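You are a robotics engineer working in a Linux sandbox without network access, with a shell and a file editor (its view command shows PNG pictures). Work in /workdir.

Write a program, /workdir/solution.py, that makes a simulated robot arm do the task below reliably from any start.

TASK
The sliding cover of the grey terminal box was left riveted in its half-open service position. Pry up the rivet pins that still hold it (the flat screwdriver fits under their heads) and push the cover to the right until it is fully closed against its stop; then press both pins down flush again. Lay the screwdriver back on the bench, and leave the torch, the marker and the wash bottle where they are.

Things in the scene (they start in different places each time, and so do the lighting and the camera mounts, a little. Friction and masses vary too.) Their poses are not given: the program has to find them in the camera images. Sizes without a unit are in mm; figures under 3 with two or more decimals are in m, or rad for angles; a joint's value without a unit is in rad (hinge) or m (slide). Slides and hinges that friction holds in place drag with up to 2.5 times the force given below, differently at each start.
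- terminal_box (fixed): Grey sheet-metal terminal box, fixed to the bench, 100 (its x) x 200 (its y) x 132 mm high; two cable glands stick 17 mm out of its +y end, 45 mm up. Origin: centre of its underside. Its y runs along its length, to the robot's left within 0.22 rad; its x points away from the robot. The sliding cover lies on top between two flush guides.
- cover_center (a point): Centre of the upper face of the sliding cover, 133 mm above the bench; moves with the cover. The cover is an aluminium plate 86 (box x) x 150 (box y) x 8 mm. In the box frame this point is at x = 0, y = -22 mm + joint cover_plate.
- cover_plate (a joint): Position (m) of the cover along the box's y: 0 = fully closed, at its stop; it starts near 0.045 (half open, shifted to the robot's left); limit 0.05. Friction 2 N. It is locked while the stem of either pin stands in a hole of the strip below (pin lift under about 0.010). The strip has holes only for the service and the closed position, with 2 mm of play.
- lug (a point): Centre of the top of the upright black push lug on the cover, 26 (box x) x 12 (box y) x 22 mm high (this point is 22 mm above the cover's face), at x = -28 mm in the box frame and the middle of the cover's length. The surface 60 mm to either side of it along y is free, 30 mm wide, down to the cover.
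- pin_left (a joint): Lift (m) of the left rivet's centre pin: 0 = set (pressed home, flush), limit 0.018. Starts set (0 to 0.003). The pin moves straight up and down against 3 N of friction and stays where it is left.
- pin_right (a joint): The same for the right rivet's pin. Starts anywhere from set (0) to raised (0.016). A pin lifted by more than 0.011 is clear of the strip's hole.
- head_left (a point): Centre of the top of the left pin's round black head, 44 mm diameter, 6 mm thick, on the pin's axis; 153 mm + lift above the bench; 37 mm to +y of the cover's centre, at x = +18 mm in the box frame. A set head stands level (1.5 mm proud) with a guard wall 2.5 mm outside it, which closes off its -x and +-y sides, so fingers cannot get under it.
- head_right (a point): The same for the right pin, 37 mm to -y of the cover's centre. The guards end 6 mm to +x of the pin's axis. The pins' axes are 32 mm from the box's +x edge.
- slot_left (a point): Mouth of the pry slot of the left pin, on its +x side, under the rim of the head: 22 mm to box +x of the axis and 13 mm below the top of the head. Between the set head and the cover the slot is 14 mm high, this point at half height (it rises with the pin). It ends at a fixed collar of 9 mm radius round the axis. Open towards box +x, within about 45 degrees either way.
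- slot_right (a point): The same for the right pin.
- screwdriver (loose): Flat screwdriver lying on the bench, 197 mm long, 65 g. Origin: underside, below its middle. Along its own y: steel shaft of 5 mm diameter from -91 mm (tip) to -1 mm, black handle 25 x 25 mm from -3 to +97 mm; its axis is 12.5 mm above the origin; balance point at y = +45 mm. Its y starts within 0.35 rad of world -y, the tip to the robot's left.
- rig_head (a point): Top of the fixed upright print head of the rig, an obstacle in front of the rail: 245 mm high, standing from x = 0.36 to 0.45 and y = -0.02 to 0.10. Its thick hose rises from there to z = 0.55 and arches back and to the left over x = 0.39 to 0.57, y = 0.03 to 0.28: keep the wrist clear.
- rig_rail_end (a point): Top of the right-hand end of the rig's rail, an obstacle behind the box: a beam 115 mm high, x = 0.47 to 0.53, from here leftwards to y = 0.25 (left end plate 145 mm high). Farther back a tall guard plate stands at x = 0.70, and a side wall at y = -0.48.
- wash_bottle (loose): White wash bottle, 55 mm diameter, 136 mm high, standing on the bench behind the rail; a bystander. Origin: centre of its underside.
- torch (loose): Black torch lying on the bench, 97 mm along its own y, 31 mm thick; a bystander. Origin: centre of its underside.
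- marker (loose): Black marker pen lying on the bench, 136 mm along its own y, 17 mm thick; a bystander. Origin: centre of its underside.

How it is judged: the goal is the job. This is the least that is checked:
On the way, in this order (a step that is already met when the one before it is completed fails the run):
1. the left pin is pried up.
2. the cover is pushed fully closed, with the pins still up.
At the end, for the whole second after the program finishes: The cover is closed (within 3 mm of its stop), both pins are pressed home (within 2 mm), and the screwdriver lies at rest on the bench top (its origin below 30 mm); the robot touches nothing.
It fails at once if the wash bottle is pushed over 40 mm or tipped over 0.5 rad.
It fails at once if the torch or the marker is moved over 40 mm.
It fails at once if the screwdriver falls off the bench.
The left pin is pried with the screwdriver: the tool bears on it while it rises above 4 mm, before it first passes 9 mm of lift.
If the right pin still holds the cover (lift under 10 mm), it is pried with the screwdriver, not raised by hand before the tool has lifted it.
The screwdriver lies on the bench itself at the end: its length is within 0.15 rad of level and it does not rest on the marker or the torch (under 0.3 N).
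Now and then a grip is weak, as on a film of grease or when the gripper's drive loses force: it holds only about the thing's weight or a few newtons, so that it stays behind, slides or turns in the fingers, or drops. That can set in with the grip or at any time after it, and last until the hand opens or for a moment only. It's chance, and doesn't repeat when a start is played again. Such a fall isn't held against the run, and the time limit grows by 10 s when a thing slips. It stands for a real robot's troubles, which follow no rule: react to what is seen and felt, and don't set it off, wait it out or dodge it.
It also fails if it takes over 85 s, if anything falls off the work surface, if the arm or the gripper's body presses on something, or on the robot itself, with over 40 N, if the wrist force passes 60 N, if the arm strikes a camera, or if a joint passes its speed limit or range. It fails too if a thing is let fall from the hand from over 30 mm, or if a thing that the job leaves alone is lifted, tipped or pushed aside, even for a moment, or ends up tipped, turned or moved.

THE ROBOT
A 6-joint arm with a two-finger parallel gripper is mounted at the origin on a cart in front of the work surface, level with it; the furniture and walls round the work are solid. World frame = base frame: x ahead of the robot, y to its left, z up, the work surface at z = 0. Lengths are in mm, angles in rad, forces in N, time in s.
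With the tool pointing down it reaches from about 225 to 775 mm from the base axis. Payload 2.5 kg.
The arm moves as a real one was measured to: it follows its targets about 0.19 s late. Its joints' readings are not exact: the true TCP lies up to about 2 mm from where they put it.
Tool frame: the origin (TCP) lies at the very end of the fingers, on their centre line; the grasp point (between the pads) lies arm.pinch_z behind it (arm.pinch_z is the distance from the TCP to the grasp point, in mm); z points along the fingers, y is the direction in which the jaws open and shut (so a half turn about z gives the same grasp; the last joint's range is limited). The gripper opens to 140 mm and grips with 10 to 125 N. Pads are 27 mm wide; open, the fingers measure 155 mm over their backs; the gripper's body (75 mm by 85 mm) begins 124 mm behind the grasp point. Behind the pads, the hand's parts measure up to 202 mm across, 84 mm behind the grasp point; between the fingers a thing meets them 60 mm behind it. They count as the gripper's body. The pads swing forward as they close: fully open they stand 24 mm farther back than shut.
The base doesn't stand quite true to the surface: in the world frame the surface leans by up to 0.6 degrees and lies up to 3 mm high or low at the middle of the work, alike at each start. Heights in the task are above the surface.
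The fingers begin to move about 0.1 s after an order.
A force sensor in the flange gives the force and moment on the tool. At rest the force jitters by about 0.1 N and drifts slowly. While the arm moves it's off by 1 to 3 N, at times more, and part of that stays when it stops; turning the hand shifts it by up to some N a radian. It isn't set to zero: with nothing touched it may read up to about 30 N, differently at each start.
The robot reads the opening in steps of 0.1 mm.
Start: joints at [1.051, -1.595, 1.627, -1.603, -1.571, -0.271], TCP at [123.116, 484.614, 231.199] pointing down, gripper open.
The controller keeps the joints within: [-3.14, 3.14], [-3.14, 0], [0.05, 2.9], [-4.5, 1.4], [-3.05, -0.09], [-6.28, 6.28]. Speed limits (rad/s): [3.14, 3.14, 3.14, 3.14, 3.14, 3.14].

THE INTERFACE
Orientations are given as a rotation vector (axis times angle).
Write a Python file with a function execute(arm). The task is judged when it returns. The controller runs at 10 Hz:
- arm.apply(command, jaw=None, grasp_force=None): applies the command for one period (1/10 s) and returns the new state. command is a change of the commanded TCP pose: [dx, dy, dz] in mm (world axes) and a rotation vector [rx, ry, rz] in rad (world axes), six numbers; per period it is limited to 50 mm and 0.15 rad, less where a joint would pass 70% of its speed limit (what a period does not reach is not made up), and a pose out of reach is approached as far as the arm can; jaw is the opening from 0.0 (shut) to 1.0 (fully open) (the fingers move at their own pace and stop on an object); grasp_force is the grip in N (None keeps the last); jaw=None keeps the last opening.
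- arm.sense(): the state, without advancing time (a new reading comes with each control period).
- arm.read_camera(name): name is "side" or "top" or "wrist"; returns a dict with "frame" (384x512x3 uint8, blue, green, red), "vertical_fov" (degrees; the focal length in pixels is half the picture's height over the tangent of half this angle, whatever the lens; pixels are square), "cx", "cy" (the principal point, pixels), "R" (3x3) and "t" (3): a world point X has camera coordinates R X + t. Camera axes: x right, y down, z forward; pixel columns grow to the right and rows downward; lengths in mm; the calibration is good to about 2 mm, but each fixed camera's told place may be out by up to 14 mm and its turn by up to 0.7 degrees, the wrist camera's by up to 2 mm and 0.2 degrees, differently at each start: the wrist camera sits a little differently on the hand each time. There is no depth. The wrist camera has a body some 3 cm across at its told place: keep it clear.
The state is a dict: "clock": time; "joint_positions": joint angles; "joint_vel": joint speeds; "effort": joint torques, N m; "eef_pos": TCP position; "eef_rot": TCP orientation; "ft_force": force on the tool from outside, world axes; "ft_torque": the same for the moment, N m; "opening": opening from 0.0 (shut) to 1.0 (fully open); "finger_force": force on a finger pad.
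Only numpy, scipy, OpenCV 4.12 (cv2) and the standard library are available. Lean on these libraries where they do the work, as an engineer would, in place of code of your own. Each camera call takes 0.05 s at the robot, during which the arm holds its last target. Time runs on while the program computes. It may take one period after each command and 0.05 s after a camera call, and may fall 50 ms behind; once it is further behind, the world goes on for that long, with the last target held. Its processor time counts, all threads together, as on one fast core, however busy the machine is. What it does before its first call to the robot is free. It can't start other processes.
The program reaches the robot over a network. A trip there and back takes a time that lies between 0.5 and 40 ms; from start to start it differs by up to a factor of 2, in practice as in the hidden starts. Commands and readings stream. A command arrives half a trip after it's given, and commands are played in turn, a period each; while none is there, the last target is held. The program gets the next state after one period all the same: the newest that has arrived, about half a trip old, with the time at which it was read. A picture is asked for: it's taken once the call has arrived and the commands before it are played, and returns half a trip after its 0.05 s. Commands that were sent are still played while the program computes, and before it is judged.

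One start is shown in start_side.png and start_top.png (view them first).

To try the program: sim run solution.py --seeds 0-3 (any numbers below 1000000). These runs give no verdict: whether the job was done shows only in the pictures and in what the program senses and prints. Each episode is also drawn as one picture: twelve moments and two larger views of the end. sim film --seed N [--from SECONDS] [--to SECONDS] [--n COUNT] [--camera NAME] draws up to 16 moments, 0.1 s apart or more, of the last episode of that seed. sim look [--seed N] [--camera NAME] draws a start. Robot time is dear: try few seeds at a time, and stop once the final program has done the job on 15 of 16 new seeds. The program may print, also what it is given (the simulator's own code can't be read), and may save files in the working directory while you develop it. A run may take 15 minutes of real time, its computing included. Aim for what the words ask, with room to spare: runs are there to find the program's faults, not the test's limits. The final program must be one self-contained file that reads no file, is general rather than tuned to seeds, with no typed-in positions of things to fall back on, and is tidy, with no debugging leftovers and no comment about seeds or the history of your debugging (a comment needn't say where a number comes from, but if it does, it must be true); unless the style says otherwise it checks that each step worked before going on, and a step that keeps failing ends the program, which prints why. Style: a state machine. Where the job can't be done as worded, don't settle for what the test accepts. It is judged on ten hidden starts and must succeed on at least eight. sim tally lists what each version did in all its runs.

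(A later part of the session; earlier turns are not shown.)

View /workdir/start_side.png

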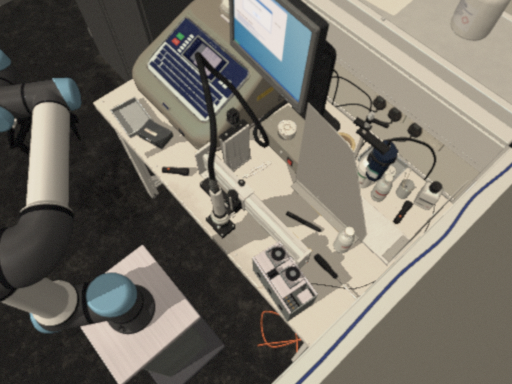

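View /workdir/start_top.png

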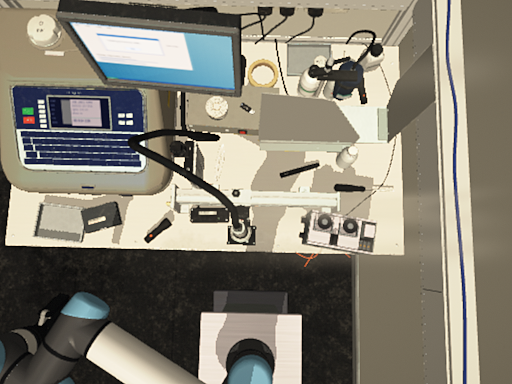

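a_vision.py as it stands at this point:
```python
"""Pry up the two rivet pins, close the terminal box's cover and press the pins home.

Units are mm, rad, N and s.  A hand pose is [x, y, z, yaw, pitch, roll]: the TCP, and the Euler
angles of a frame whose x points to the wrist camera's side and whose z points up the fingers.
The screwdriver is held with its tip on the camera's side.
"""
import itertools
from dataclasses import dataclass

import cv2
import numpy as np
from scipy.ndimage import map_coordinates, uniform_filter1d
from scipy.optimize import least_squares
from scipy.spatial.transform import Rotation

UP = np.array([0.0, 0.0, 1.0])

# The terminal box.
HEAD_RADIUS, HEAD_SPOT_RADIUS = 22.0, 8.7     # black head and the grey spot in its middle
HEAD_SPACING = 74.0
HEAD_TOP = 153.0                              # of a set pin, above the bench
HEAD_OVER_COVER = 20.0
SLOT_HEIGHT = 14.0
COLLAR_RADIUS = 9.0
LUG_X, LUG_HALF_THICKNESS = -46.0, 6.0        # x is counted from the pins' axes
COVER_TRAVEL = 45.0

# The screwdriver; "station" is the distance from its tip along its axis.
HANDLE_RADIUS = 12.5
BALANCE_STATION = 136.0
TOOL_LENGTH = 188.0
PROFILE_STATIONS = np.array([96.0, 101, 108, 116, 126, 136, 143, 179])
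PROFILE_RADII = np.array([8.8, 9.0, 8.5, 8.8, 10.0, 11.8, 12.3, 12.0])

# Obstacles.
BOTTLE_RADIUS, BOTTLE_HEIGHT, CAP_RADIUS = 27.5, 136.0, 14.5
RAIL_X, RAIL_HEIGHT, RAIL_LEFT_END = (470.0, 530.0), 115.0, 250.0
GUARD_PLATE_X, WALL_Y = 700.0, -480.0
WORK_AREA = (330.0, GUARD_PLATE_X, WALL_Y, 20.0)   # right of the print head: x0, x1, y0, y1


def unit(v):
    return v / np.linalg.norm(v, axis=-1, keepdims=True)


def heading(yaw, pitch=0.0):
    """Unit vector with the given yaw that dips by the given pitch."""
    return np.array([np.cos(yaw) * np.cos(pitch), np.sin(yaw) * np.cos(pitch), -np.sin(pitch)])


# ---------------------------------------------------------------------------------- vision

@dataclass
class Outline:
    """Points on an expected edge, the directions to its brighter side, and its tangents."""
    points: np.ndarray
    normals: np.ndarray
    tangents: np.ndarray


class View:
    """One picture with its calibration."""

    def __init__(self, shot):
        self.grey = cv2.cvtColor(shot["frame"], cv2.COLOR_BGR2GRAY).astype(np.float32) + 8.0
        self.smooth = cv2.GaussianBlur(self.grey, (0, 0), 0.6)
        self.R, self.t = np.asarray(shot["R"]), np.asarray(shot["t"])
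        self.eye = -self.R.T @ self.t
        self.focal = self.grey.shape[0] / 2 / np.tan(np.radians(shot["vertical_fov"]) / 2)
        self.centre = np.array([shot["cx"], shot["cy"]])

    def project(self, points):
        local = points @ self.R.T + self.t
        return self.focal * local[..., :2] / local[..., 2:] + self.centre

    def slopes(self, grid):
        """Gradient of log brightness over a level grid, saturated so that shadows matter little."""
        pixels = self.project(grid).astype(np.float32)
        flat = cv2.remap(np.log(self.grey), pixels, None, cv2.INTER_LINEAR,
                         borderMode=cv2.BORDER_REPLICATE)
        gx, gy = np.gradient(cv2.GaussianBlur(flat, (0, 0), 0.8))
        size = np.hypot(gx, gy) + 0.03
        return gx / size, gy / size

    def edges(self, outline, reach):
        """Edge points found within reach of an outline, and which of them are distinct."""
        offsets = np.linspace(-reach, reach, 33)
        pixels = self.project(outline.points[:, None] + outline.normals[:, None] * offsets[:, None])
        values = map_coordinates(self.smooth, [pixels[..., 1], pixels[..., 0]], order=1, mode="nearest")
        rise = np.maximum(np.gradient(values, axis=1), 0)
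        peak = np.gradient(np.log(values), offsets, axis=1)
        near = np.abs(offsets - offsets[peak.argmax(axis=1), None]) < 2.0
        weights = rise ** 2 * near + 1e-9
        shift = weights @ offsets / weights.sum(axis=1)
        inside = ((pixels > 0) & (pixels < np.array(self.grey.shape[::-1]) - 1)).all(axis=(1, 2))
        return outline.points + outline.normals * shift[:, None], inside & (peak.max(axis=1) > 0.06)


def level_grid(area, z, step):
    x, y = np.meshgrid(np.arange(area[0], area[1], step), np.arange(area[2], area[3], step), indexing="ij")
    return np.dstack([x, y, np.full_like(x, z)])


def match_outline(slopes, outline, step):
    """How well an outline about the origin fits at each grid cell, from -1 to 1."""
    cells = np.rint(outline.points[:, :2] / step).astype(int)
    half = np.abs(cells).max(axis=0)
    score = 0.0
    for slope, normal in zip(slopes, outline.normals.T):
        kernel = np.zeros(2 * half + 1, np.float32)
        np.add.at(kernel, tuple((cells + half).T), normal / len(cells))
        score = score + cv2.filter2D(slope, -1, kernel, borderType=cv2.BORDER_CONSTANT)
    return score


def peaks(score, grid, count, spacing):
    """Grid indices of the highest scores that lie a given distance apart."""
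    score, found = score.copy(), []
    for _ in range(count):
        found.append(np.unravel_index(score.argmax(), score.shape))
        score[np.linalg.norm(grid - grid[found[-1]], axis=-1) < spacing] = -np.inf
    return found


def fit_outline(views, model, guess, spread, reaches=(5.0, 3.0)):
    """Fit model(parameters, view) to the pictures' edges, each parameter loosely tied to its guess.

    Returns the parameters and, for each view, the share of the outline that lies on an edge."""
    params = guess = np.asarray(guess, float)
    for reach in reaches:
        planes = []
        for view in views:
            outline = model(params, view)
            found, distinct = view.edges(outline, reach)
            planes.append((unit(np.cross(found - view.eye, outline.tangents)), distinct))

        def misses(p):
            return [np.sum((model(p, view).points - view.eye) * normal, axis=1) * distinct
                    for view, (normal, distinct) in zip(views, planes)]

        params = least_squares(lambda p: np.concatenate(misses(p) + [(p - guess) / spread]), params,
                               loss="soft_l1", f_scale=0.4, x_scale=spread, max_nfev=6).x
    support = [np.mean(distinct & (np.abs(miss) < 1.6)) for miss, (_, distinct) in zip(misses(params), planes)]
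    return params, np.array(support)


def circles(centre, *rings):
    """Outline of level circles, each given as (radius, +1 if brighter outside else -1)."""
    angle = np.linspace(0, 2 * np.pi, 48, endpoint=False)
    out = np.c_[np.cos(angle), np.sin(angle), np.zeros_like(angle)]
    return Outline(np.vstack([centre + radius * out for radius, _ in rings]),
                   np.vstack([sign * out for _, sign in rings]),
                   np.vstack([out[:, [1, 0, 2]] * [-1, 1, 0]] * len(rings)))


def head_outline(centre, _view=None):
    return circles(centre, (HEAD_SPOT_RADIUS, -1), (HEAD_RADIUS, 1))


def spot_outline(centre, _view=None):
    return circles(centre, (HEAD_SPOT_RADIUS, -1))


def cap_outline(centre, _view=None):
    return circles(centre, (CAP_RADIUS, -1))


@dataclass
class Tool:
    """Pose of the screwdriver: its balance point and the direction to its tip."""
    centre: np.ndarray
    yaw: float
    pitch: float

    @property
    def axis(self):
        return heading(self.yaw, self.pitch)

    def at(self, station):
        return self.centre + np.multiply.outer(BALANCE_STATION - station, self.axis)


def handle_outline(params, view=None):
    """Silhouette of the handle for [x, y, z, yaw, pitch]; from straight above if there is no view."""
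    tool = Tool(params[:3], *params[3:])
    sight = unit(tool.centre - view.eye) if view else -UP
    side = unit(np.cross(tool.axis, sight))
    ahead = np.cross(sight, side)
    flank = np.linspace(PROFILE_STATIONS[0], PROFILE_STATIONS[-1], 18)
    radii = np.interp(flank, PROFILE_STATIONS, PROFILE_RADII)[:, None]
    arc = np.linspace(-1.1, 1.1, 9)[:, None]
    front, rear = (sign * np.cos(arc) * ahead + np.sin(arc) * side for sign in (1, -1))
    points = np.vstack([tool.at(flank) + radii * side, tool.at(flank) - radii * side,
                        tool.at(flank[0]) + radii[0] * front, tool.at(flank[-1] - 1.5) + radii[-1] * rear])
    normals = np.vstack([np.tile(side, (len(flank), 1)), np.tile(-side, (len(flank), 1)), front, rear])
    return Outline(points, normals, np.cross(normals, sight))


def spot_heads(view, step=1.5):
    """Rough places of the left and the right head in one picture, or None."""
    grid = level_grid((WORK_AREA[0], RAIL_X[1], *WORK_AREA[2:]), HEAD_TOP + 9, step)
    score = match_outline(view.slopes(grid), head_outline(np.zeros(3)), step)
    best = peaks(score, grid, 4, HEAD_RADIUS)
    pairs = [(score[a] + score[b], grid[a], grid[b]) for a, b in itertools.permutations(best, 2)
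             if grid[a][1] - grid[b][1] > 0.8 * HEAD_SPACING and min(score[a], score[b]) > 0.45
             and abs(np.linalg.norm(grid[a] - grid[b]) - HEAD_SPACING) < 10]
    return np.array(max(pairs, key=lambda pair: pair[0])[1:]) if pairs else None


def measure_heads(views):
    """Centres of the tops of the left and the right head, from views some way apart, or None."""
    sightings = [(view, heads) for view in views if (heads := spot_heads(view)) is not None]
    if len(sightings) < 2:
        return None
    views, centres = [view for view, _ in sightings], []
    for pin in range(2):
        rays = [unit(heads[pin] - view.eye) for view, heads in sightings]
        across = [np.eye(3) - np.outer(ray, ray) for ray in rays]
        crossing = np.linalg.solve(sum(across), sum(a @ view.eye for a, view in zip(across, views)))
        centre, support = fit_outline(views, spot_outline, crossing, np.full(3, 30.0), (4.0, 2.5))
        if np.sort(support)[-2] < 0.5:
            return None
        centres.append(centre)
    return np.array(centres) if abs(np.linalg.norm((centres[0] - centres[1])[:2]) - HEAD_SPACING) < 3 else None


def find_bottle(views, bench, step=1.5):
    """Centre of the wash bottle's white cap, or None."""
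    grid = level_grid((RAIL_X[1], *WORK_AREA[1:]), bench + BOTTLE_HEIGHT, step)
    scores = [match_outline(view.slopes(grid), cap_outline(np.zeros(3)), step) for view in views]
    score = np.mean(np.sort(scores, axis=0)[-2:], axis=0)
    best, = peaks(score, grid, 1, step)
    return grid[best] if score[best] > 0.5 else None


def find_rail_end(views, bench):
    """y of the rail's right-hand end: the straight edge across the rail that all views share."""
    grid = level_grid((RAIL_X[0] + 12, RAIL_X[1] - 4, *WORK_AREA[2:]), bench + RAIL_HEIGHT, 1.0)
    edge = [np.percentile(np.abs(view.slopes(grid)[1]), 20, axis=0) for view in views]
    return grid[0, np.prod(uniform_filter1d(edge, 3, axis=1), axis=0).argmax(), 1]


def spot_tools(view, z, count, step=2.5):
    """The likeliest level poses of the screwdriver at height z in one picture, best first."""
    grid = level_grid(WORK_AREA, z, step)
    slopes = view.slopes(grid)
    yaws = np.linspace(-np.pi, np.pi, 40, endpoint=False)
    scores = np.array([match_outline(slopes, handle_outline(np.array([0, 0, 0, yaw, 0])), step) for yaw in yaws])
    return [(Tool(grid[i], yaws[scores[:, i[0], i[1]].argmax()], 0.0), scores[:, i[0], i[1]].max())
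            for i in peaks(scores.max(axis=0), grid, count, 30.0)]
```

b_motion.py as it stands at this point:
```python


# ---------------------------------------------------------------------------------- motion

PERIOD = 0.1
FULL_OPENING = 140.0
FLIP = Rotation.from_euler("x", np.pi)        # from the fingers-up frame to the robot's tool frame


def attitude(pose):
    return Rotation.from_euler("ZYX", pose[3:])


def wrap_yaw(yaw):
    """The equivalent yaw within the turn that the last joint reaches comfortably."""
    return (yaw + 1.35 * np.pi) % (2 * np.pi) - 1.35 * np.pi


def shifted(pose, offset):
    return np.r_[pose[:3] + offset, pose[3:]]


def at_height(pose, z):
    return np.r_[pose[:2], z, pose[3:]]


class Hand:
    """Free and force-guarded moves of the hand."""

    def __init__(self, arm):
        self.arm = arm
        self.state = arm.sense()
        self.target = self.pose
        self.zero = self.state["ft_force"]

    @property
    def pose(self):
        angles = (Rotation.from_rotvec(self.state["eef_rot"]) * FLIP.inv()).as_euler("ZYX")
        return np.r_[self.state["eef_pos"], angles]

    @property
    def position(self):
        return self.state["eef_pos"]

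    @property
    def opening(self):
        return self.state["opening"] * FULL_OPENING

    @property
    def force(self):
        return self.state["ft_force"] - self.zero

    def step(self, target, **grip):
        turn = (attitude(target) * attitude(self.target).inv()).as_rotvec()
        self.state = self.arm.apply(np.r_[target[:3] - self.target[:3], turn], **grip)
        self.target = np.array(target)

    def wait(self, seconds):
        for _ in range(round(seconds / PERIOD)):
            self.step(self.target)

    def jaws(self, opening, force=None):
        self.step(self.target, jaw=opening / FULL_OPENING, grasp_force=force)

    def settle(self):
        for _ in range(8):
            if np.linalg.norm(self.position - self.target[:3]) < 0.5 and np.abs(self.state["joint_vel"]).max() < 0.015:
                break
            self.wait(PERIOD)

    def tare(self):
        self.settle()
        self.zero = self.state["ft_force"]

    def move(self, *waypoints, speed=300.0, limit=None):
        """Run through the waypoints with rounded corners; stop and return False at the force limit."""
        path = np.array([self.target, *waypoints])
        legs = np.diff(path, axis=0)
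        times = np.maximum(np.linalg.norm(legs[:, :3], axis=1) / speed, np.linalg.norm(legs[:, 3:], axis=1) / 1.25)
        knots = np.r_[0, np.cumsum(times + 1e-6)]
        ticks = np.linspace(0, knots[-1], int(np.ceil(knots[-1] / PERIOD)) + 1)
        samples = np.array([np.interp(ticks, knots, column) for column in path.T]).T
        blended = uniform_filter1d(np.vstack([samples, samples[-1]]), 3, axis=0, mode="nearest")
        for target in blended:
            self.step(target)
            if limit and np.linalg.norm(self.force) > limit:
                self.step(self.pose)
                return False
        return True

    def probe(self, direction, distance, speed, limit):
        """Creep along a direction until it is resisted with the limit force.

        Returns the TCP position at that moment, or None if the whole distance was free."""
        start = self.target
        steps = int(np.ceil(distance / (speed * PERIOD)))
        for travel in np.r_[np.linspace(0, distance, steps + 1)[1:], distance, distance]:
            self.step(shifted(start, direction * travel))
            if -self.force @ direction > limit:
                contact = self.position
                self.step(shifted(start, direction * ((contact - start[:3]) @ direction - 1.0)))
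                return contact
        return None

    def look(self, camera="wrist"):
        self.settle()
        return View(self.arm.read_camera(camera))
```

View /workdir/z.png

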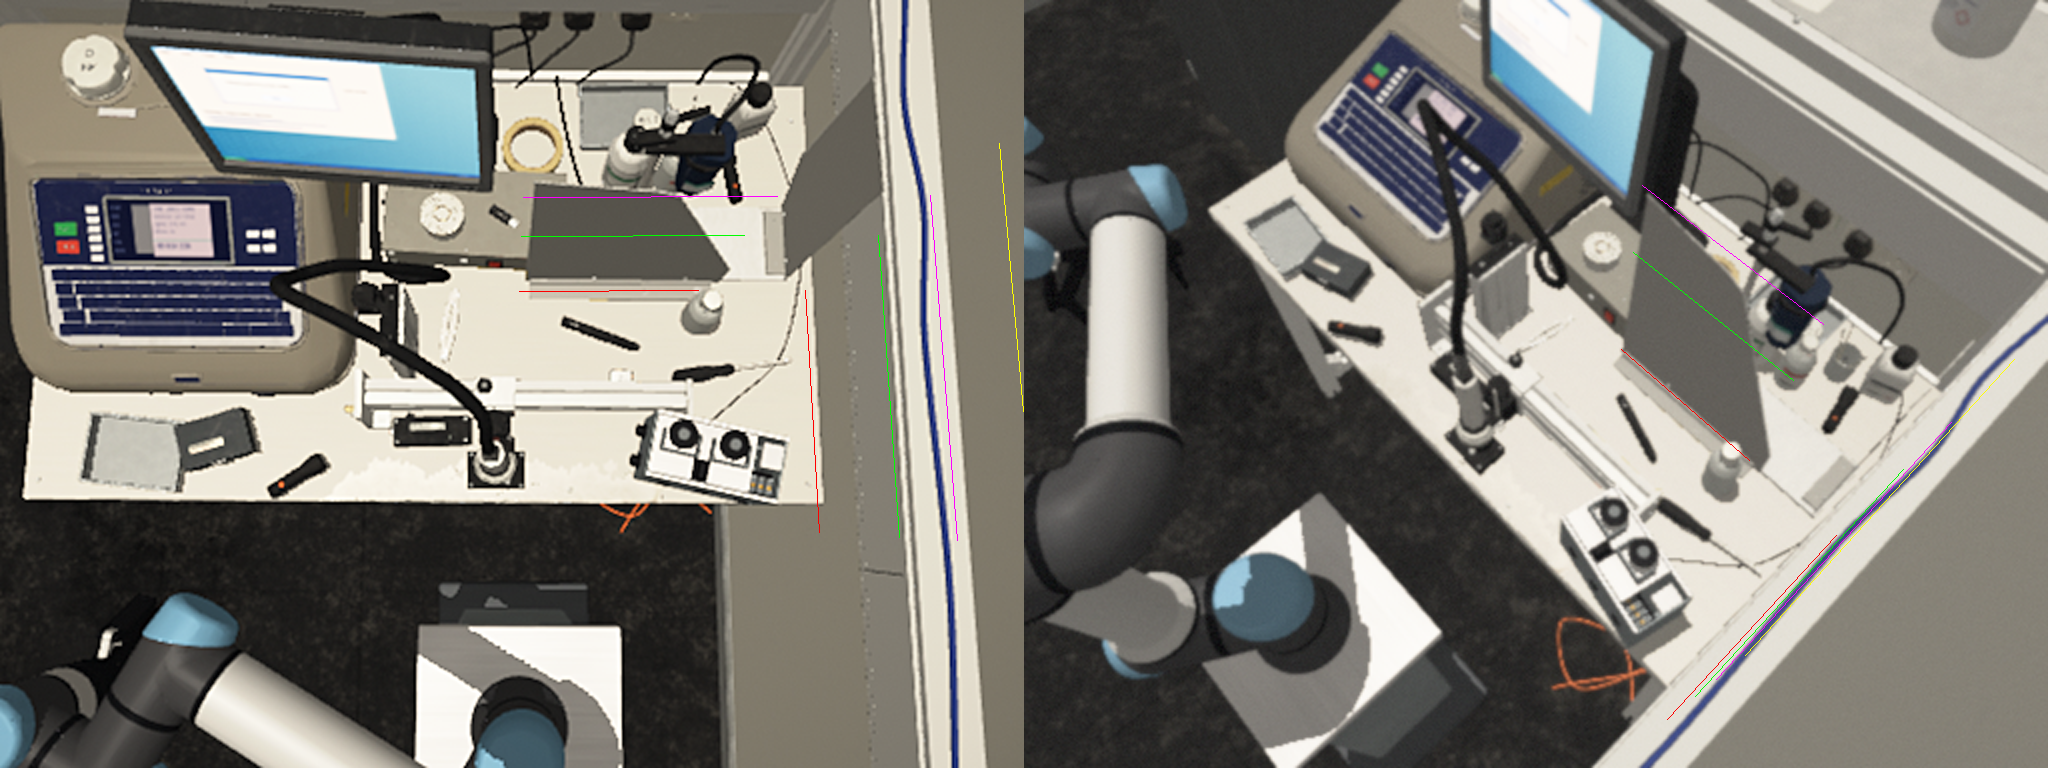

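```bash
cd /workdir; python3 - <<'E'
s=open('a_vision.py').read()
s=s.replace("""GUARD_PLATE_X, WALL_Y = 700.0, -480.0
""","""GUARD_PLATE_X, WALL_Y = 700.0, -480.0
WALL_LEDGE = 20.0                             # stands out from the wall at the height of the wrist
HOSE_CLEAR_Y = -70.0                          # behind the print head the TCP stays right of this
""").replace("""TOOL_LENGTH = 188.0
""","""HANDLE_FRONT_STATION = 88.0
SHAFT_RADIUS = 2.5
""").replace("""COVER_TRAVEL = 45.0
""","""COVER_TRAVEL = 45.0
BOX_HALF_SIZE = np.array([50.0, 100.0])
BOX_CENTRE = np.array([-18.0, -23.0])         # from midway between the pins, cover half open
""")
i=s.index("def find_bottle"); 
s=s[:i]+'''def find_bottle(views, bench, step=1.5):
    """Centre of the wash bottle's white cap, or None."""
    grid = level_grid((RAIL_X[1] + BOTTLE_RADIUS, *WORK_AREA[1:]), bench + BOTTLE_HEIGHT, step)
    fits = []
    for view in views:
        score = match_outline(view.slopes(grid), cap_outline(np.zeros(3)), step)
        fits += [fit_outline([view], cap_outline, grid[i], np.array([10.0, 10.0, 0.01]), (3.0,))
                 for i in peaks(score, grid, 3, CAP_RADIUS)]
    centre, support = max(fits, key=lambda fit: fit[1][0])
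    return centre if support[0] > 0.7 else None


def find_rail_end(view, bench):
    """y of the rail's right-hand end, where its bright top gives way to its darker end face, or None."""
    grid = level_grid((RAIL_X[0] + 12, RAIL_X[1] - 4, WALL_Y, HOSE_CLEAR_Y), bench + RAIL_HEIGHT, 1.0)
    across = np.percentile(view.slopes(grid)[1], 20, axis=0)
    return grid[0, across.argmax(), 1] if across.max() > 0.3 else None


def spot_tools(view, z, count, area=WORK_AREA, step=2.5):
    """The likeliest level poses of the screwdriver at height z in one picture, best first."""
    grid = level_grid(area, z, step)
    slopes = view.slopes(grid)
    yaws = np.linspace(-np.pi, np.pi, 40, endpoint=False)
    scores = np.array([match_outline(slopes, handle_outline(np.array([0, 0, 0, yaw, 0])), step) for yaw in yaws])
    return [Tool(grid[i], yaws[scores[:, i[0], i[1]].argmax()], 0.0)
            for i in peaks(scores.max(axis=0), grid, count, 30.0)]


def fit_tool(views, guess, spread, reaches=(5.0, 3.0)):
    params, support = fit_outline(views, handle_outline, np.r_[guess.centre, guess.yaw, guess.pitch],
                                  np.array(spread), reaches)
    return Tool(params[:3], *params[3:]), support


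def find_lying_tool(view, bench, near):
    """The screwdriver lying flat on the bench near a point, or None."""
    area = (near[0] - 100, near[0] + 100, near[1] - 100, near[1] + 100)
    for guess in spot_tools(view, bench + HANDLE_RADIUS, 2, area):
        tool, support = fit_tool([view], guess, (30, 30, 0.01, 1, 1e-4))
        if support[0] > 0.85:
            return tool
    return None


def place_in_depth(tool, view, others, bench):
    """Of the poses that look like the given one in its view, the one that suits the other views best."""
    sight = unit(tool.centre - view.eye)
    ahead = unit(tool.axis - sight * (tool.axis @ sight))
    best, best_score = tool, -np.inf
    for z, slant in itertools.product(bench + np.arange(HANDLE_RADIUS, 185, 10), np.linspace(-0.9, 0.9, 7)):
        axis = np.cos(slant) * ahead + np.sin(slant) * sight
        params = np.r_[view.eye + sight * (z - view.eye[2]) / sight[2],
                       np.arctan2(axis[1], axis[0]), -np.arcsin(axis[2])]
        score = view.contrast(handle_outline(params, view))
        score += max(other.contrast(handle_outline(params, other)) for other in others)
        if score > best_score:
            best, best_score = Tool(params[:3], *params[3:]), score
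    return best, best_score


def find_fallen_tool(views, bench):
    """The screwdriver at any height and slant, from a pair of views, or None."""
    guesses = []
    for view, other in itertools.permutations(views):
        sightings = [fit_tool([view], guess, (30, 30, 40, 1, 0.05), (5.0,))
                     for height in (HANDLE_RADIUS, 80.0, 145.0) for guess in spot_tools(view, bench + height, 2)]
        sightings.sort(key=lambda sighting: -sighting[1][0])
        guesses += [place_in_depth(tool, view, [other], bench) for tool, _ in sightings[:2]]
    guesses.sort(key=lambda guess: -guess[1])
    fits = [fit_tool(views, guess, (30, 30, 30, 1, 1), (6.0, 4.0, 3.0)) for guess, _ in guesses[:2]]
    tool, support = max(fits, key=lambda fit: fit[1].mean())
    return tool if support.mean() > 0.75 else None
'''
s=s.replace('''    def edges(self, outline, reach):''','''    def brightness(self, pixels):
        return map_coordinates(self.smooth, [pixels[..., 1], pixels[..., 0]], order=1, mode="nearest")

    def contrast(self, outline, reach=3.0):
        """Mean saturated step in brightness across an outline, from -1 to 1."""
        outer, inner = (self.brightness(self.project(outline.points + side * outline.normals))
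                        for side in (reach, -reach))
        return np.mean(np.tanh(2 * np.log(outer / inner)))

    def edges(self, outline, reach):''').replace('''        values = map_coordinates(self.smooth, [pixels[..., 1], pixels[..., 0]], order=1, mode="nearest")
''','''        values = self.brightness(pixels)
''')
open('a_vision.py','w').write(s)

s=open('b_motion.py').read()
s=s.replace("- 1.0)))\n                return contact","- 2.0)))\n                return contact")
s=s.replace("< 0.5 and np.abs(self.state[\"joint_vel\"]).max() < 0.015:","< 1.5 and np.abs(self.state[\"joint_vel\"]).max() < 0.02:")
s=s.replace('''    def look(self, camera="wrist"):
        self.settle()
        return View(self.arm.read_camera(camera))
''','''    def snapshot(self, camera="wrist"):
        return View(self.arm.read_camera(camera))

    def look_from(self, *waypoints):
        self.move(*waypoints)
        self.settle()
        return self.snapshot()
''').replace("speed=300.0","speed=350.0")
open('b_motion.py','w').write(s)
E
cat > c_job.py <<'E'


# ---------------------------------------------------------------------------------- clearances

GRASP_OPENING = 38.0
GRASP_DEPTH = 10.5                            # of the handle's axis between the pads
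# Sections through the hand at that opening: height above the TCP, half size along x and along y.
HAND_SECTIONS = np.array([(0, 14, 27), (25, 14, 30), (50, 15, 38), (72, 18, 51), (95, 19, 55), (120, 20, 59),
                          (144, 38, 63), (190, 38, 63), (245, 45, 45), (340, 55, 55)], float)
CAMERA_FRONT = np.array([104.0, 0.0, 225.0])
HAND_HULL = np.array([(half_x * i, half_y * j, z) for z, half_x, half_y in HAND_SECTIONS
                      for i in (-1, 0, 1) for j in (-1, -0.6, 0.6, 1)] + [CAMERA_FRONT])
WRIST_HEIGHT, WRIST_SETBACK, WRIST_OFFSET, WRIST_BULK = 343.0, 100.0, 133.0, 85.0


def block_distance(offsets, half_size, above):
    """Signed distance to an upright block, from offsets to its centre line and heights above its top."""
    outside = np.c_[np.abs(offsets) - half_size, above]
    return np.linalg.norm(np.maximum(outside, 0), axis=1) + np.minimum(outside.max(axis=1), 0)


def post_distance(points, top, radius):
    return block_distance(np.linalg.norm(points[:, :2] - top[:2], axis=1), radius, points[:, 2] - top[2])


@dataclass
class Scene:
    """What the survey found; heads are the left and right head at the start."""
    bench: float
    heads: np.ndarray
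    bottle: np.ndarray
    rail_end: float

    @property
    def box_y(self):
        return unit((self.heads[0] - self.heads[1]) * [1, 1, 0])

    @property
    def box_x(self):
        return np.cross(self.box_y, UP)

    @property
    def facing_box(self):
        """Yaw of the hand that points the screwdriver at the slots."""
        return wrap_yaw(np.arctan2(-self.box_x[1], -self.box_x[0]))

    def on_cover(self, x, y, z):
        """A point given from midway between the pins on the face of the half-open cover."""
        origin = np.r_[self.heads.mean(axis=0)[:2], self.bench + HEAD_TOP - HEAD_OVER_COVER]
        return origin + x * self.box_x + y * self.box_y + z * UP

    def clearance(self, pose):
        """Least distance of the hand and wrist from the obstacles on the way straight down to a pose."""
        turn = attitude(pose)
        points = (pose[:3] + turn.apply(HAND_HULL) + np.multiply.outer([0, 25, 50, 90], UP)[:, None]).reshape(-1, 3)
        rail = np.array([RAIL_X, (self.rail_end, RAIL_LEFT_END)])
        box = self.on_cover(*BOX_CENTRE, 0)
        wrist = pose[:3] + turn.apply(WRIST_HEIGHT * UP)
        reach = np.sqrt(wrist[:2] @ wrist[:2] - WRIST_OFFSET ** 2)
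        arm_yaw = np.arctan2(wrist[1], wrist[0]) - np.arctan2(WRIST_OFFSET, reach)
        forearm_end_y = (reach - WRIST_SETBACK) * np.sin(arm_yaw) - WRIST_BULK
        return min(
            post_distance(points, self.bottle, BOTTLE_RADIUS).min(),
            block_distance(points[:, :2] - rail.mean(axis=1), np.ptp(rail, axis=1) / 2,
                           points[:, 2] - self.bench - RAIL_HEIGHT).min(),
            block_distance((points - box) @ np.c_[self.box_x, self.box_y], BOX_HALF_SIZE, points[:, 2] - box[2]).min(),
            *(post_distance(points, head, HEAD_RADIUS).min() for head in self.heads),
            GUARD_PLATE_X - points[:, 0].max(),
            min(points[:, 1].min(), forearm_end_y) - WALL_Y - WALL_LEDGE)

    def plan_grasp(self, tool):
        """The most upright, best balanced grasp with room around it: (pose, station, clearance)."""
        level = np.clip(tool.pitch, -0.3, 0.3)
        options = sorted((abs(shift) / 8 + abs(roll) / 0.07 + abs(lean) / 0.1, shift, roll, lean)
                         for shift in (0, -6, -12, -18, 8, 16, 26) for roll in (0, -0.08, 0.08, -0.16, 0.16, -0.25, 0.25)
                         for lean in (0, -0.12, 0.12, -0.25, 0.25))
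        best, best_cost = None, np.inf
        for cost, shift, roll, lean in options:
            if cost >= best_cost:
                break
            pose = np.r_[0, 0, 0, wrap_yaw(tool.yaw), level + lean, roll]
            up = attitude(pose).apply(UP)
            held = tool.at(BALANCE_STATION + shift)
            depth = min(GRASP_DEPTH, (held[2] - self.bench - 1 - fingertip_dip(pose)) / up[2])
            pose[:3] = held - depth * up
            room = self.clearance(pose)
            cost += max(7.0 - room, 0)
            if cost < best_cost:
                best, best_cost = (pose, BALANCE_STATION + shift, room), cost
        return best


def fingertip_dip(pose):
    """How far the lowest corner of the open fingertips lies below the TCP."""
    return -attitude(pose).apply(HAND_HULL[HAND_HULL[:, 2] == 0])[:, 2].min()


# ---------------------------------------------------------------------------------- the job

SURVEY_YAW = -np.pi / 2
CARRY_HEIGHT = 195.0
PRY_PITCH = 0.2                               # tip down, which keeps the handle above the bottle
PRY_STROKE = 29.0                             # height of the tip over the cover with a pin at its limit
FIRM_GRIP, LIGHT_GRIP = 120.0, 12.0
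FINGERTIP_HALF_THICKNESS = 5.0
LIFT_CLEAR = 12.0
MAX_VISITS = 6
PIN_NAMES = ("left", "right")


class Abort(Exception):
    """The job cannot go on."""


@dataclass
class Grip:
    """How the screwdriver sits in the hand."""
    station: float        # where along the screwdriver the pads are
    depth: float          # height of its axis above the TCP
    pitch: float          # its dip relative to the hand
    ruler: np.ndarray     # pixels along its axis in the wrist picture, one for each entry of SLIDES

    SLIDES = np.arange(-25.0, 35.0, 0.5)

    @classmethod
    def of(cls, tool, station, pose, view):
        depth = attitude(pose).inv().apply(tool.at(station) - pose[:3])[2]
        return cls(station, depth, tool.pitch - pose[4], view.project(tool.at(HANDLE_FRONT_STATION - cls.SLIDES)))

    @property
    def tip(self):
        return self.depth * UP + self.station * heading(0.0, self.pitch)

    def slide(self, view):
        """How far the black handle's front end has moved forward in the hand."""
        values = np.log(view.brightness(self.ruler) + 20)
        step = np.r_[np.zeros(4), values[8:] - values[:-8], np.zeros(4)]
        return self.SLIDES[np.argmax(step * np.where(np.abs(self.SLIDES) < 4, 2, 1))]


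class Job:
    """The state machine: each state is a method that returns the next state."""

    def __init__(self, arm):
        self.hand = Hand(arm)
        self.scene = None
        self.tool = None          # last known pose of the screwdriver
        self.grip = None
        self.home = None          # the first grasp, (pose, station): the screwdriver goes back there
        self.floor = None         # TCP height at which level fingertips meet the bench
        self.laid = False         # the screwdriver was laid down, not dropped
        self.to_pry = []
        self.cover_offset = 0.0   # of the cover's face from its expected height, as the tip felt it
        self.travel = 0.0

    def run(self):
        state, visits = self.survey, Counter()
        while state:
            visits[state] += 1
            if visits[state] > MAX_VISITS:
                raise Abort(f"step '{state.__name__}' keeps failing")
            self.say(state.__name__)
            state = state()

    def say(self, text):
        print(f"{self.hand.state['clock']:5.1f} s  {text}")

    # -- looking

    def station_over(self, x, y, height):
        """A hand pose from which the wrist camera sees the given spot above the fingertips."""
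        return np.array([min(x, GUARD_PLATE_X - 100), min(y + 50, HOSE_CLEAR_Y), height, SURVEY_YAW, 0, 0])

    def look_at_heads(self, middle):
        """Measure both heads from two stations, the nearer one first; returns them and the views."""
        for baseline, height in ((60, 255), (45, 285), (75, 270)):
            stations = [self.station_over(middle[0] + side * baseline + 15, middle[1], height) for side in (-1, 1)]
            stations.sort(key=lambda station: np.linalg.norm(station[:3] - self.hand.target[:3]))
            views = [self.hand.look_from(station) for station in stations]
            heads = measure_heads(views)
            if heads is not None:
                return heads, views
        raise Abort("the pin heads cannot be measured")

    def survey(self):
        hand = self.hand
        top = hand.snapshot("top")
        rough = spot_heads(top)
        if rough is None:
            self.say("the terminal box is not seen")
            return self.survey
        self.tool = spot_tools(top, HANDLE_RADIUS, 1)[0]
        hand.jaws(GRASP_OPENING)
        # Swing round close to the base, clear of the print head and its hose.
        hand.move([200, 230, 290, 0, 0, 0], [255, 0, 290, SURVEY_YAW, 0, 0], speed=450)
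        heads, views = self.look_at_heads(rough.mean(axis=0))
        bench = heads[0, 2] - HEAD_TOP - 2.0      # the left pin starts up to 3 mm raised
        for x, y in ((555, -275), (575, -295), (565, -250)):
            view = hand.look_from(self.station_over(x, y, 240))
            bottle, rail_end = find_bottle([view, views[-1]], bench), find_rail_end(view, bench)
            if bottle is not None and rail_end is not None:
                self.scene = Scene(bench, heads, bottle, rail_end)
                self.to_pry = self.pins_holding(heads)
                return self.find_tool
        raise Abort("the wash bottle or the rail's end is not seen")

    def pins_holding(self, heads):
        return [pin for pin in range(2) if heads[pin, 2] - self.scene.heads[0, 2] < LIFT_CLEAR]

    def find_tool(self):
        hand, bench = self.hand, self.scene.bench
        hand.jaws(GRASP_OPENING)
        rise = at_height(hand.target, max(hand.target[2], bench + CARRY_HEIGHT))
        view = hand.look_from(rise, self.station_over(*self.tool.centre[:2], bench + CARRY_HEIGHT + 10))
        tool = find_lying_tool(view, bench, self.tool.centre)
        if tool is None:
            return self.search_tool
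        self.tool = tool
        return self.check_pins if self.laid and not self.to_pry else self.grasp

    def search_tool(self):
        self.laid = False
        for y in sorted((-340, -260, -170, -120), key=lambda row: abs(row - self.tool.centre[1] + 20)):
            stations = sorted((self.station_over(x, y, 290) for x in (500, 600)),
                              key=lambda station: abs(station[0] - self.hand.target[0]))
            tool = find_fallen_tool([self.hand.look_from(station) for station in stations], self.scene.bench)
            if tool is not None:
                self.tool = tool
                return self.grasp
        raise Abort("the screwdriver is not seen anywhere")

    # -- handling the screwdriver

    def lies_flat(self):
        return self.tool.centre[2] - self.scene.bench < HANDLE_RADIUS + 7 and abs(self.tool.pitch) < 0.1

    def grasp(self):
        hand, scene, flat = self.hand, self.scene, self.lies_flat()
        if flat:
            self.tool = Tool(np.r_[self.tool.centre[:2], scene.bench + HANDLE_RADIUS], self.tool.yaw, 0.0)
        pose, station, room = scene.plan_grasp(self.tool)
        if room < -2:
            if flat and not self.to_pry:
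                return self.check_pins
            raise Abort("there is no room to grasp the screwdriver")
        hand.move(at_height(pose, max(scene.bench + CARRY_HEIGHT, pose[2] + 60)))
        hand.tare()
        if not self.lower_onto_tool(pose, flat):
            self.say("something is in the fingers' way")
            return self.find_tool
        hand.jaws(0.0, FIRM_GRIP)
        hand.wait(0.4)
        self.laid = False
        self.grip = Grip.of(self.tool, station, hand.pose, hand.snapshot())
        self.home = self.home or (hand.target, station)
        if not flat:
            self.draw_from_under_heads()
        hand.move(self.carried(hand.target), speed=250)
        return self.check_grip() or (self.gauge_cover if flat and self.to_pry else self.lay_down)

    def lower_onto_tool(self, pose, flat):
        """Bring the open fingers round the handle, feeling for the bench the first time."""
        hand, bench = self.hand, self.scene.bench
        if flat and self.floor is None:
            touching = bench + fingertip_dip(pose)
            if not hand.move(at_height(pose, touching + 4), speed=200, limit=12):
                return False
            hand.tare()
            contact = hand.probe(-UP, 12.0, 8.0, 4.0)
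            if contact is None:
                return False
            self.floor = contact[2] - fingertip_dip(pose) + 0.8
        if flat:
            pose = shifted(pose, (self.floor - bench) * UP)
            self.tool.centre[2] = self.floor + HANDLE_RADIUS
        return hand.move(pose, speed=200 if flat else 120, limit=None if hand.target[2] < pose[2] else 12)

    def draw_from_under_heads(self):
        tip = self.tool.at(0.0)
        gap = min(np.linalg.norm((tip - head)[:2]) for head in self.scene.heads) - HEAD_RADIUS
        if gap < 6 and tip[2] < self.scene.heads[0, 2] + 15:
            self.hand.move(shifted(self.hand.target, (gap - 8) * self.tool.axis), speed=50)

    def carried(self, pose):
        """The pose raised until the whole screwdriver clears the box and the bottle."""
        hanging = -attitude(pose).apply(self.grip.tip)[2]
        return at_height(pose, max(self.scene.bench + CARRY_HEIGHT + max(hanging - 10, 0), pose[2] + 20))

    def check_grip(self):
        """The state that deals with a lost or shifted screwdriver, or None if it sits as grasped."""
        if self.hand.opening < 2:
            self.say("the screwdriver is not in the hand")
            self.tool = Tool(self.hand.position, self.tool.yaw, 0.0)
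            return self.find_tool
        slide = self.grip.slide(self.hand.snapshot())
        if abs(slide) > 4 or self.hand.opening < 12:
            self.say(f"the screwdriver has shifted in the hand by {slide:.0f} mm")
            return self.lay_down
        return None

    def lay_down(self):
        hand, grip = self.hand, self.grip
        home, home_station = self.home
        back = (home_station - grip.station - grip.slide(hand.snapshot())) * heading(home[3])
        spots = [shifted(home, share * back) for share in (1.0, 0.5)]
        pose = next((spot for spot in spots if self.scene.clearance(spot) > 3), home)
        above = self.carried(pose)
        hand.move(self.carried(hand.target), above)
        if hand.opening < 2:
            return self.check_grip()
        hand.tare()
        hand.move(shifted(pose, 30 * UP), speed=200, limit=6)
        # In a light grip a screwdriver that has turned levels itself on the bench.
        hand.jaws(0.0, LIGHT_GRIP)
        for _ in range(3):
            hand.probe(-UP, max(hand.target[2] - pose[2] - 1, 0.1), 35.0, 8.0)
            if hand.position[2] - pose[2] < 8:
                break
        else:
            self.say("the screwdriver does not reach the bench")
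            hand.jaws(0.0, FIRM_GRIP)
            return self.lay_down
        self.laid = hand.opening > 2
        hand.jaws(GRASP_OPENING)
        hand.wait(0.3)
        self.tool = Tool(hand.position, home[3], 0.0)
        return self.find_tool

    # -- prying

    def tip_at(self, x, y, z):
        """The hand pose that puts the screwdriver's tip at a point over the cover."""
        pose = np.r_[0, 0, 0, self.scene.facing_box, PRY_PITCH - self.grip.pitch, 0]
        pose[:3] = self.scene.on_cover(x, y, z + SHAFT_RADIUS + self.cover_offset) - attitude(pose).apply(self.grip.tip)
        return pose

    def gauge_cover(self):
        """Touch the cover between the pins with the tip, which gives the height of the slots."""
        hand, self.cover_offset = self.hand, 0.0
        hand.move(self.tip_at(32, 0, 55))
        if trouble := self.check_grip():
            return trouble
        hand.tare()
        free = hand.move(self.tip_at(20, 0, 25), self.tip_at(20, 0, 6), speed=120, limit=6)
        hand.tare()
        contact = hand.probe(-UP, 13.0, 10.0, 2.5) if free else None
        if contact is None:
            self.say("the tip does not meet the cover where it should")
            return self.check_grip() or self.lay_down
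        self.cover_offset = contact[2] + 1.0 - self.tip_at(20, 0, 0)[2]
        hand.move(self.tip_at(31, 0, 5), speed=80)
        return self.pry

    def pry(self):
        hand, pin, outwards = self.hand, self.to_pry[0], self.scene.box_x
        y = (0.5 - pin) * HEAD_SPACING
        hand.move(self.tip_at(31, y, 3.5), speed=150)
        if trouble := self.check_grip():
            return trouble
        hand.tare()
        contact = hand.probe(-outwards, 31 - COLLAR_RADIUS - 4, 25.0, 3.0)
        inserted = contact is None or (contact - self.tip_at(0, y, 0)[:3]) @ outwards < HEAD_RADIUS - 6
        lifted = False
        if inserted:
            hand.probe(UP, PRY_STROKE - 3.5, 20.0, 11.0)
            lifted = hand.force[2] < -2 and hand.position[2] > self.tip_at(0, y, PRY_STROKE - 5)[2]
            hand.move(shifted(hand.target, -4 * UP), speed=60)
        out = self.tip_at(31, y, 0)
        hand.move(at_height(out, hand.target[2]), speed=80)
        if not lifted:
            self.say(f"the {PIN_NAMES[pin]} pin " + ("did not rise" if inserted else "has no open slot here"))
            return self.check_grip() or self.lay_down
        self.to_pry.pop(0)
        return self.check_grip() or (self.pry if self.to_pry else self.lay_down)

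    def check_pins(self):
        heads, _ = self.look_at_heads(self.scene.heads.mean(axis=0))
        self.say("heads raised by " + " and ".join(f"{z:.1f}" for z in heads[:, 2] - self.scene.heads[0, 2]))
        self.to_pry = self.pins_holding(heads)
        return self.find_tool if self.to_pry else self.push_cover

    # -- closing

    def fingers_at(self, x, y, z):
        return np.r_[self.scene.on_cover(x, y, z), self.scene.facing_box, 0, 0]

    def push_cover(self):
        hand, box_y = self.hand, self.scene.box_y
        x, touching = LUG_X - 3, LUG_HALF_THICKNESS + FINGERTIP_HALF_THICKNESS
        start = touching + 10 - self.travel
        hand.jaws(0.0, FIRM_GRIP / 2)
        hand.move(self.fingers_at(x, start, 60))
        hand.tare()
        if not hand.move(self.fingers_at(x, start, 8), speed=100, limit=10):
            raise Abort("there is no room for the fingers beside the lug")
        hand.tare()
        contact = hand.probe(-box_y, max(COVER_TRAVEL + 5 - self.travel, 1), 30.0, 11.0)
        if contact is None:
            contact = hand.probe(-box_y, 16.0, 10.0, 11.0)
        clear = shifted(hand.target, 4 * box_y)
        hand.move(clear, at_height(clear, self.fingers_at(0, 0, 55)[2]), speed=150)
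        if contact is None:
            raise Abort("the fingers met no stop while pushing the cover")
        self.travel = touching - (contact - self.scene.on_cover(0, 0, 0)) @ box_y
        self.say(f"the cover has moved {self.travel:.1f} mm")
        if self.travel > COVER_TRAVEL - 6:
            return self.press_pins
        if self.travel > 6:
            return self.push_cover
        self.travel = 0.0
        self.to_pry = [0, 1]
        return self.find_tool

    def press_pins(self):
        hand, seat = self.hand, HEAD_OVER_COVER + 2
        for pin in range(2):
            y = (0.5 - pin) * HEAD_SPACING - self.travel
            hand.move(self.fingers_at(0, y, 55), self.fingers_at(0, y, HEAD_OVER_COVER + 22), speed=150)
            hand.tare()
            hand.probe(-UP, hand.target[2] - self.fingers_at(0, y, seat + 2)[2], 16.0, 11.0)
            contact = hand.probe(-UP, 14.0, 6.0, 12.0)
            hand.move(self.fingers_at(0, y, 55), speed=200)
            if contact is None:
                raise Abort(f"the fingers did not meet the {PIN_NAMES[pin]} head")
            seat = contact[2] - self.scene.on_cover(0, 0, 0)[2]
            if seat > HEAD_OVER_COVER + 5:
                self.say(f"the {PIN_NAMES[pin]} pin stops short of its seat")
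                return self.push_cover
        return self.verify

    def verify(self):
        scene = self.scene
        self.hand.move(shifted(self.hand.target, 30 * UP))
        heads, _ = self.look_at_heads(scene.on_cover(0, -self.travel / 2, 0))
        moved, proud = (scene.heads - heads).mean(axis=0) @ scene.box_y, heads[:, 2] - scene.heads[0, 2]
        self.say(f"cover moved {moved:.1f} mm, heads at {proud[0]:+.1f} and {proud[1]:+.1f} mm from the set left one")
        if proud.max() > 3:
            return self.press_pins
        if moved < COVER_TRAVEL - 6:
            raise Abort("the cover is not closed")
        self.say("done")
        return None


def execute(arm):
    try:
        Job(arm).run()
    except Abort as reason:
        print(f"Stopped: {reason}")
E
sed -i 's/^import itertools$/import itertools\nfrom collections import Counter/' a_vision.py
cat > mk.sh <<'E'
cat a_vision.py b_motion.py c_job.py > solution.py; cat solution.py dbg.py > dev.py
E
sh mk.sh; cat > t2.py <<'E'
from solution import *
import pickle,time
np.set_printoptions(precision=2,suppress=True)
for k in (0,1):
    ims,log=pickle.load(open('d/a%d.pkl'%k,'rb'))
    w=[View(c) for t,n,c,s in ims if n=='wrist']
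    t=time.time(); b=find_bottle([w[2],w[1]],3); print(b,find_rail_end(w[2],3),time.time()-t)
    for pr in ((1,2),(2,4),(0,3)):
        t=time.time(); print(find_fallen_tool([w[i] for i in pr],3),time.time()-t)
    sc=Scene(3,measure_heads(w[:2]),b,-259)
    for c,y in (((555,-300),-1.42),((580,-297),-1.9),((585,-290),-1.9),((540,-300),-1.25),((640,-100),-1.57),((600,-100),-1.9)):
        t=time.time(); print(c,y,sc.plan_grasp(Tool(np.r_[c,15.5],y,0)),round(time.time()-t,2))
E
OMP_NUM_THREADS=1 python3 t2.py
```

```text
[ 647.15 -289.88  139.  ] -259.0 0.10180282592773438
Tool(centre=array([ 555.05, -300.33,   13.36]), yaw=np.float64(-1.4252400723596725), pitch=np.float64(0.036767778346413524)) 2.2625036239624023
Tool(centre=array([ 555.15, -300.28,   17.57]), yaw=np.float64(-1.4216947246329195), pitch=np.float64(0.026130420738199534)) 1.581782579421997
None 1.5894958972930908
(555, -300) -1.42 (array([ 555.  , -300.  ,    5.  ,   -1.42,    0.  ,    0.  ]), 136.0, np.float64(6.341663220551453)) 0.0
(580, -297) -1.9 (array([ 577.01, -307.68,    7.82,   -1.9 ,    0.12,    0.08]), 124.0, np.float64(6.935066680135279)) 0.07
(585, -290) -1.9 (array([ 580.25, -306.69,    9.95,   -1.9 ,    0.12,    0.16]), 118.0, np.float64(7.290015142029915)) 0.16
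(540, -300) -1.25 (array([ 540.  , -300.  ,    5.  ,   -1.25,    0.  ,    0.  ]), 136.0, np.float64(13.773136546802078)) 0.0
(640, -100) -1.57 (array([ 640.75, -100.  ,    6.16,   -1.57,    0.  ,    0.08]), 136.0, np.float64(7.929981746544627)) 0.0
(600, -100) -1.9 (array([ 600. , -100. ,    5. ,   -1.9,    0. ,    0. ]), 136.0, np.float64(10.408100691322819)) 0.0
[ 643.26 -290.03  139.  ] -259.0 0.10131525993347168
None 2.2643423080444336
None 1.8274707794189453
Tool(centre=array([ 622.33, -102.69,   20.59]), yaw=np.float64(-1.6928486720752456), pitch=np.float64(0.016642519678195515)) 2.459336996078491
(555, -300) -1.42 (array([ 555.74, -299.89,    6.16,   -1.42,    0.  ,    0.08]), 136.0, np.float64(11.429696795982132)) 0.01
(580, -297) -1.9 (array([ 575.07, -313.36,    7.82,   -1.9 ,    0.12,    0.08]), 118.0, np.float64(7.58048843106036)) 0.22
(585, -290) -1.9 (array([ 580.08, -306.93,   12.31,   -1.9 ,    0.12,    0.25]), 118.0, np.float64(8.875737834242976)) 0.41
(540, -300) -1.25 (array([ 540.  , -300.  ,    5.  ,   -1.25,    0.  ,    0.  ]), 136.0, np.float64(14.745339825817936)) 0.0
(640, -100) -1.57 (array([ 640.75, -100.  ,    6.16,   -1.57,    0.  ,    0.08]), 136.0, np.float64(7.929981746544627)) 0.01
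(600, -100) -1.9 (array([ 600. , -100. ,    5. ,   -1.9,    0. ,    0. ]), 136.0, np.float64(10.408100691322819)) 0.0
```

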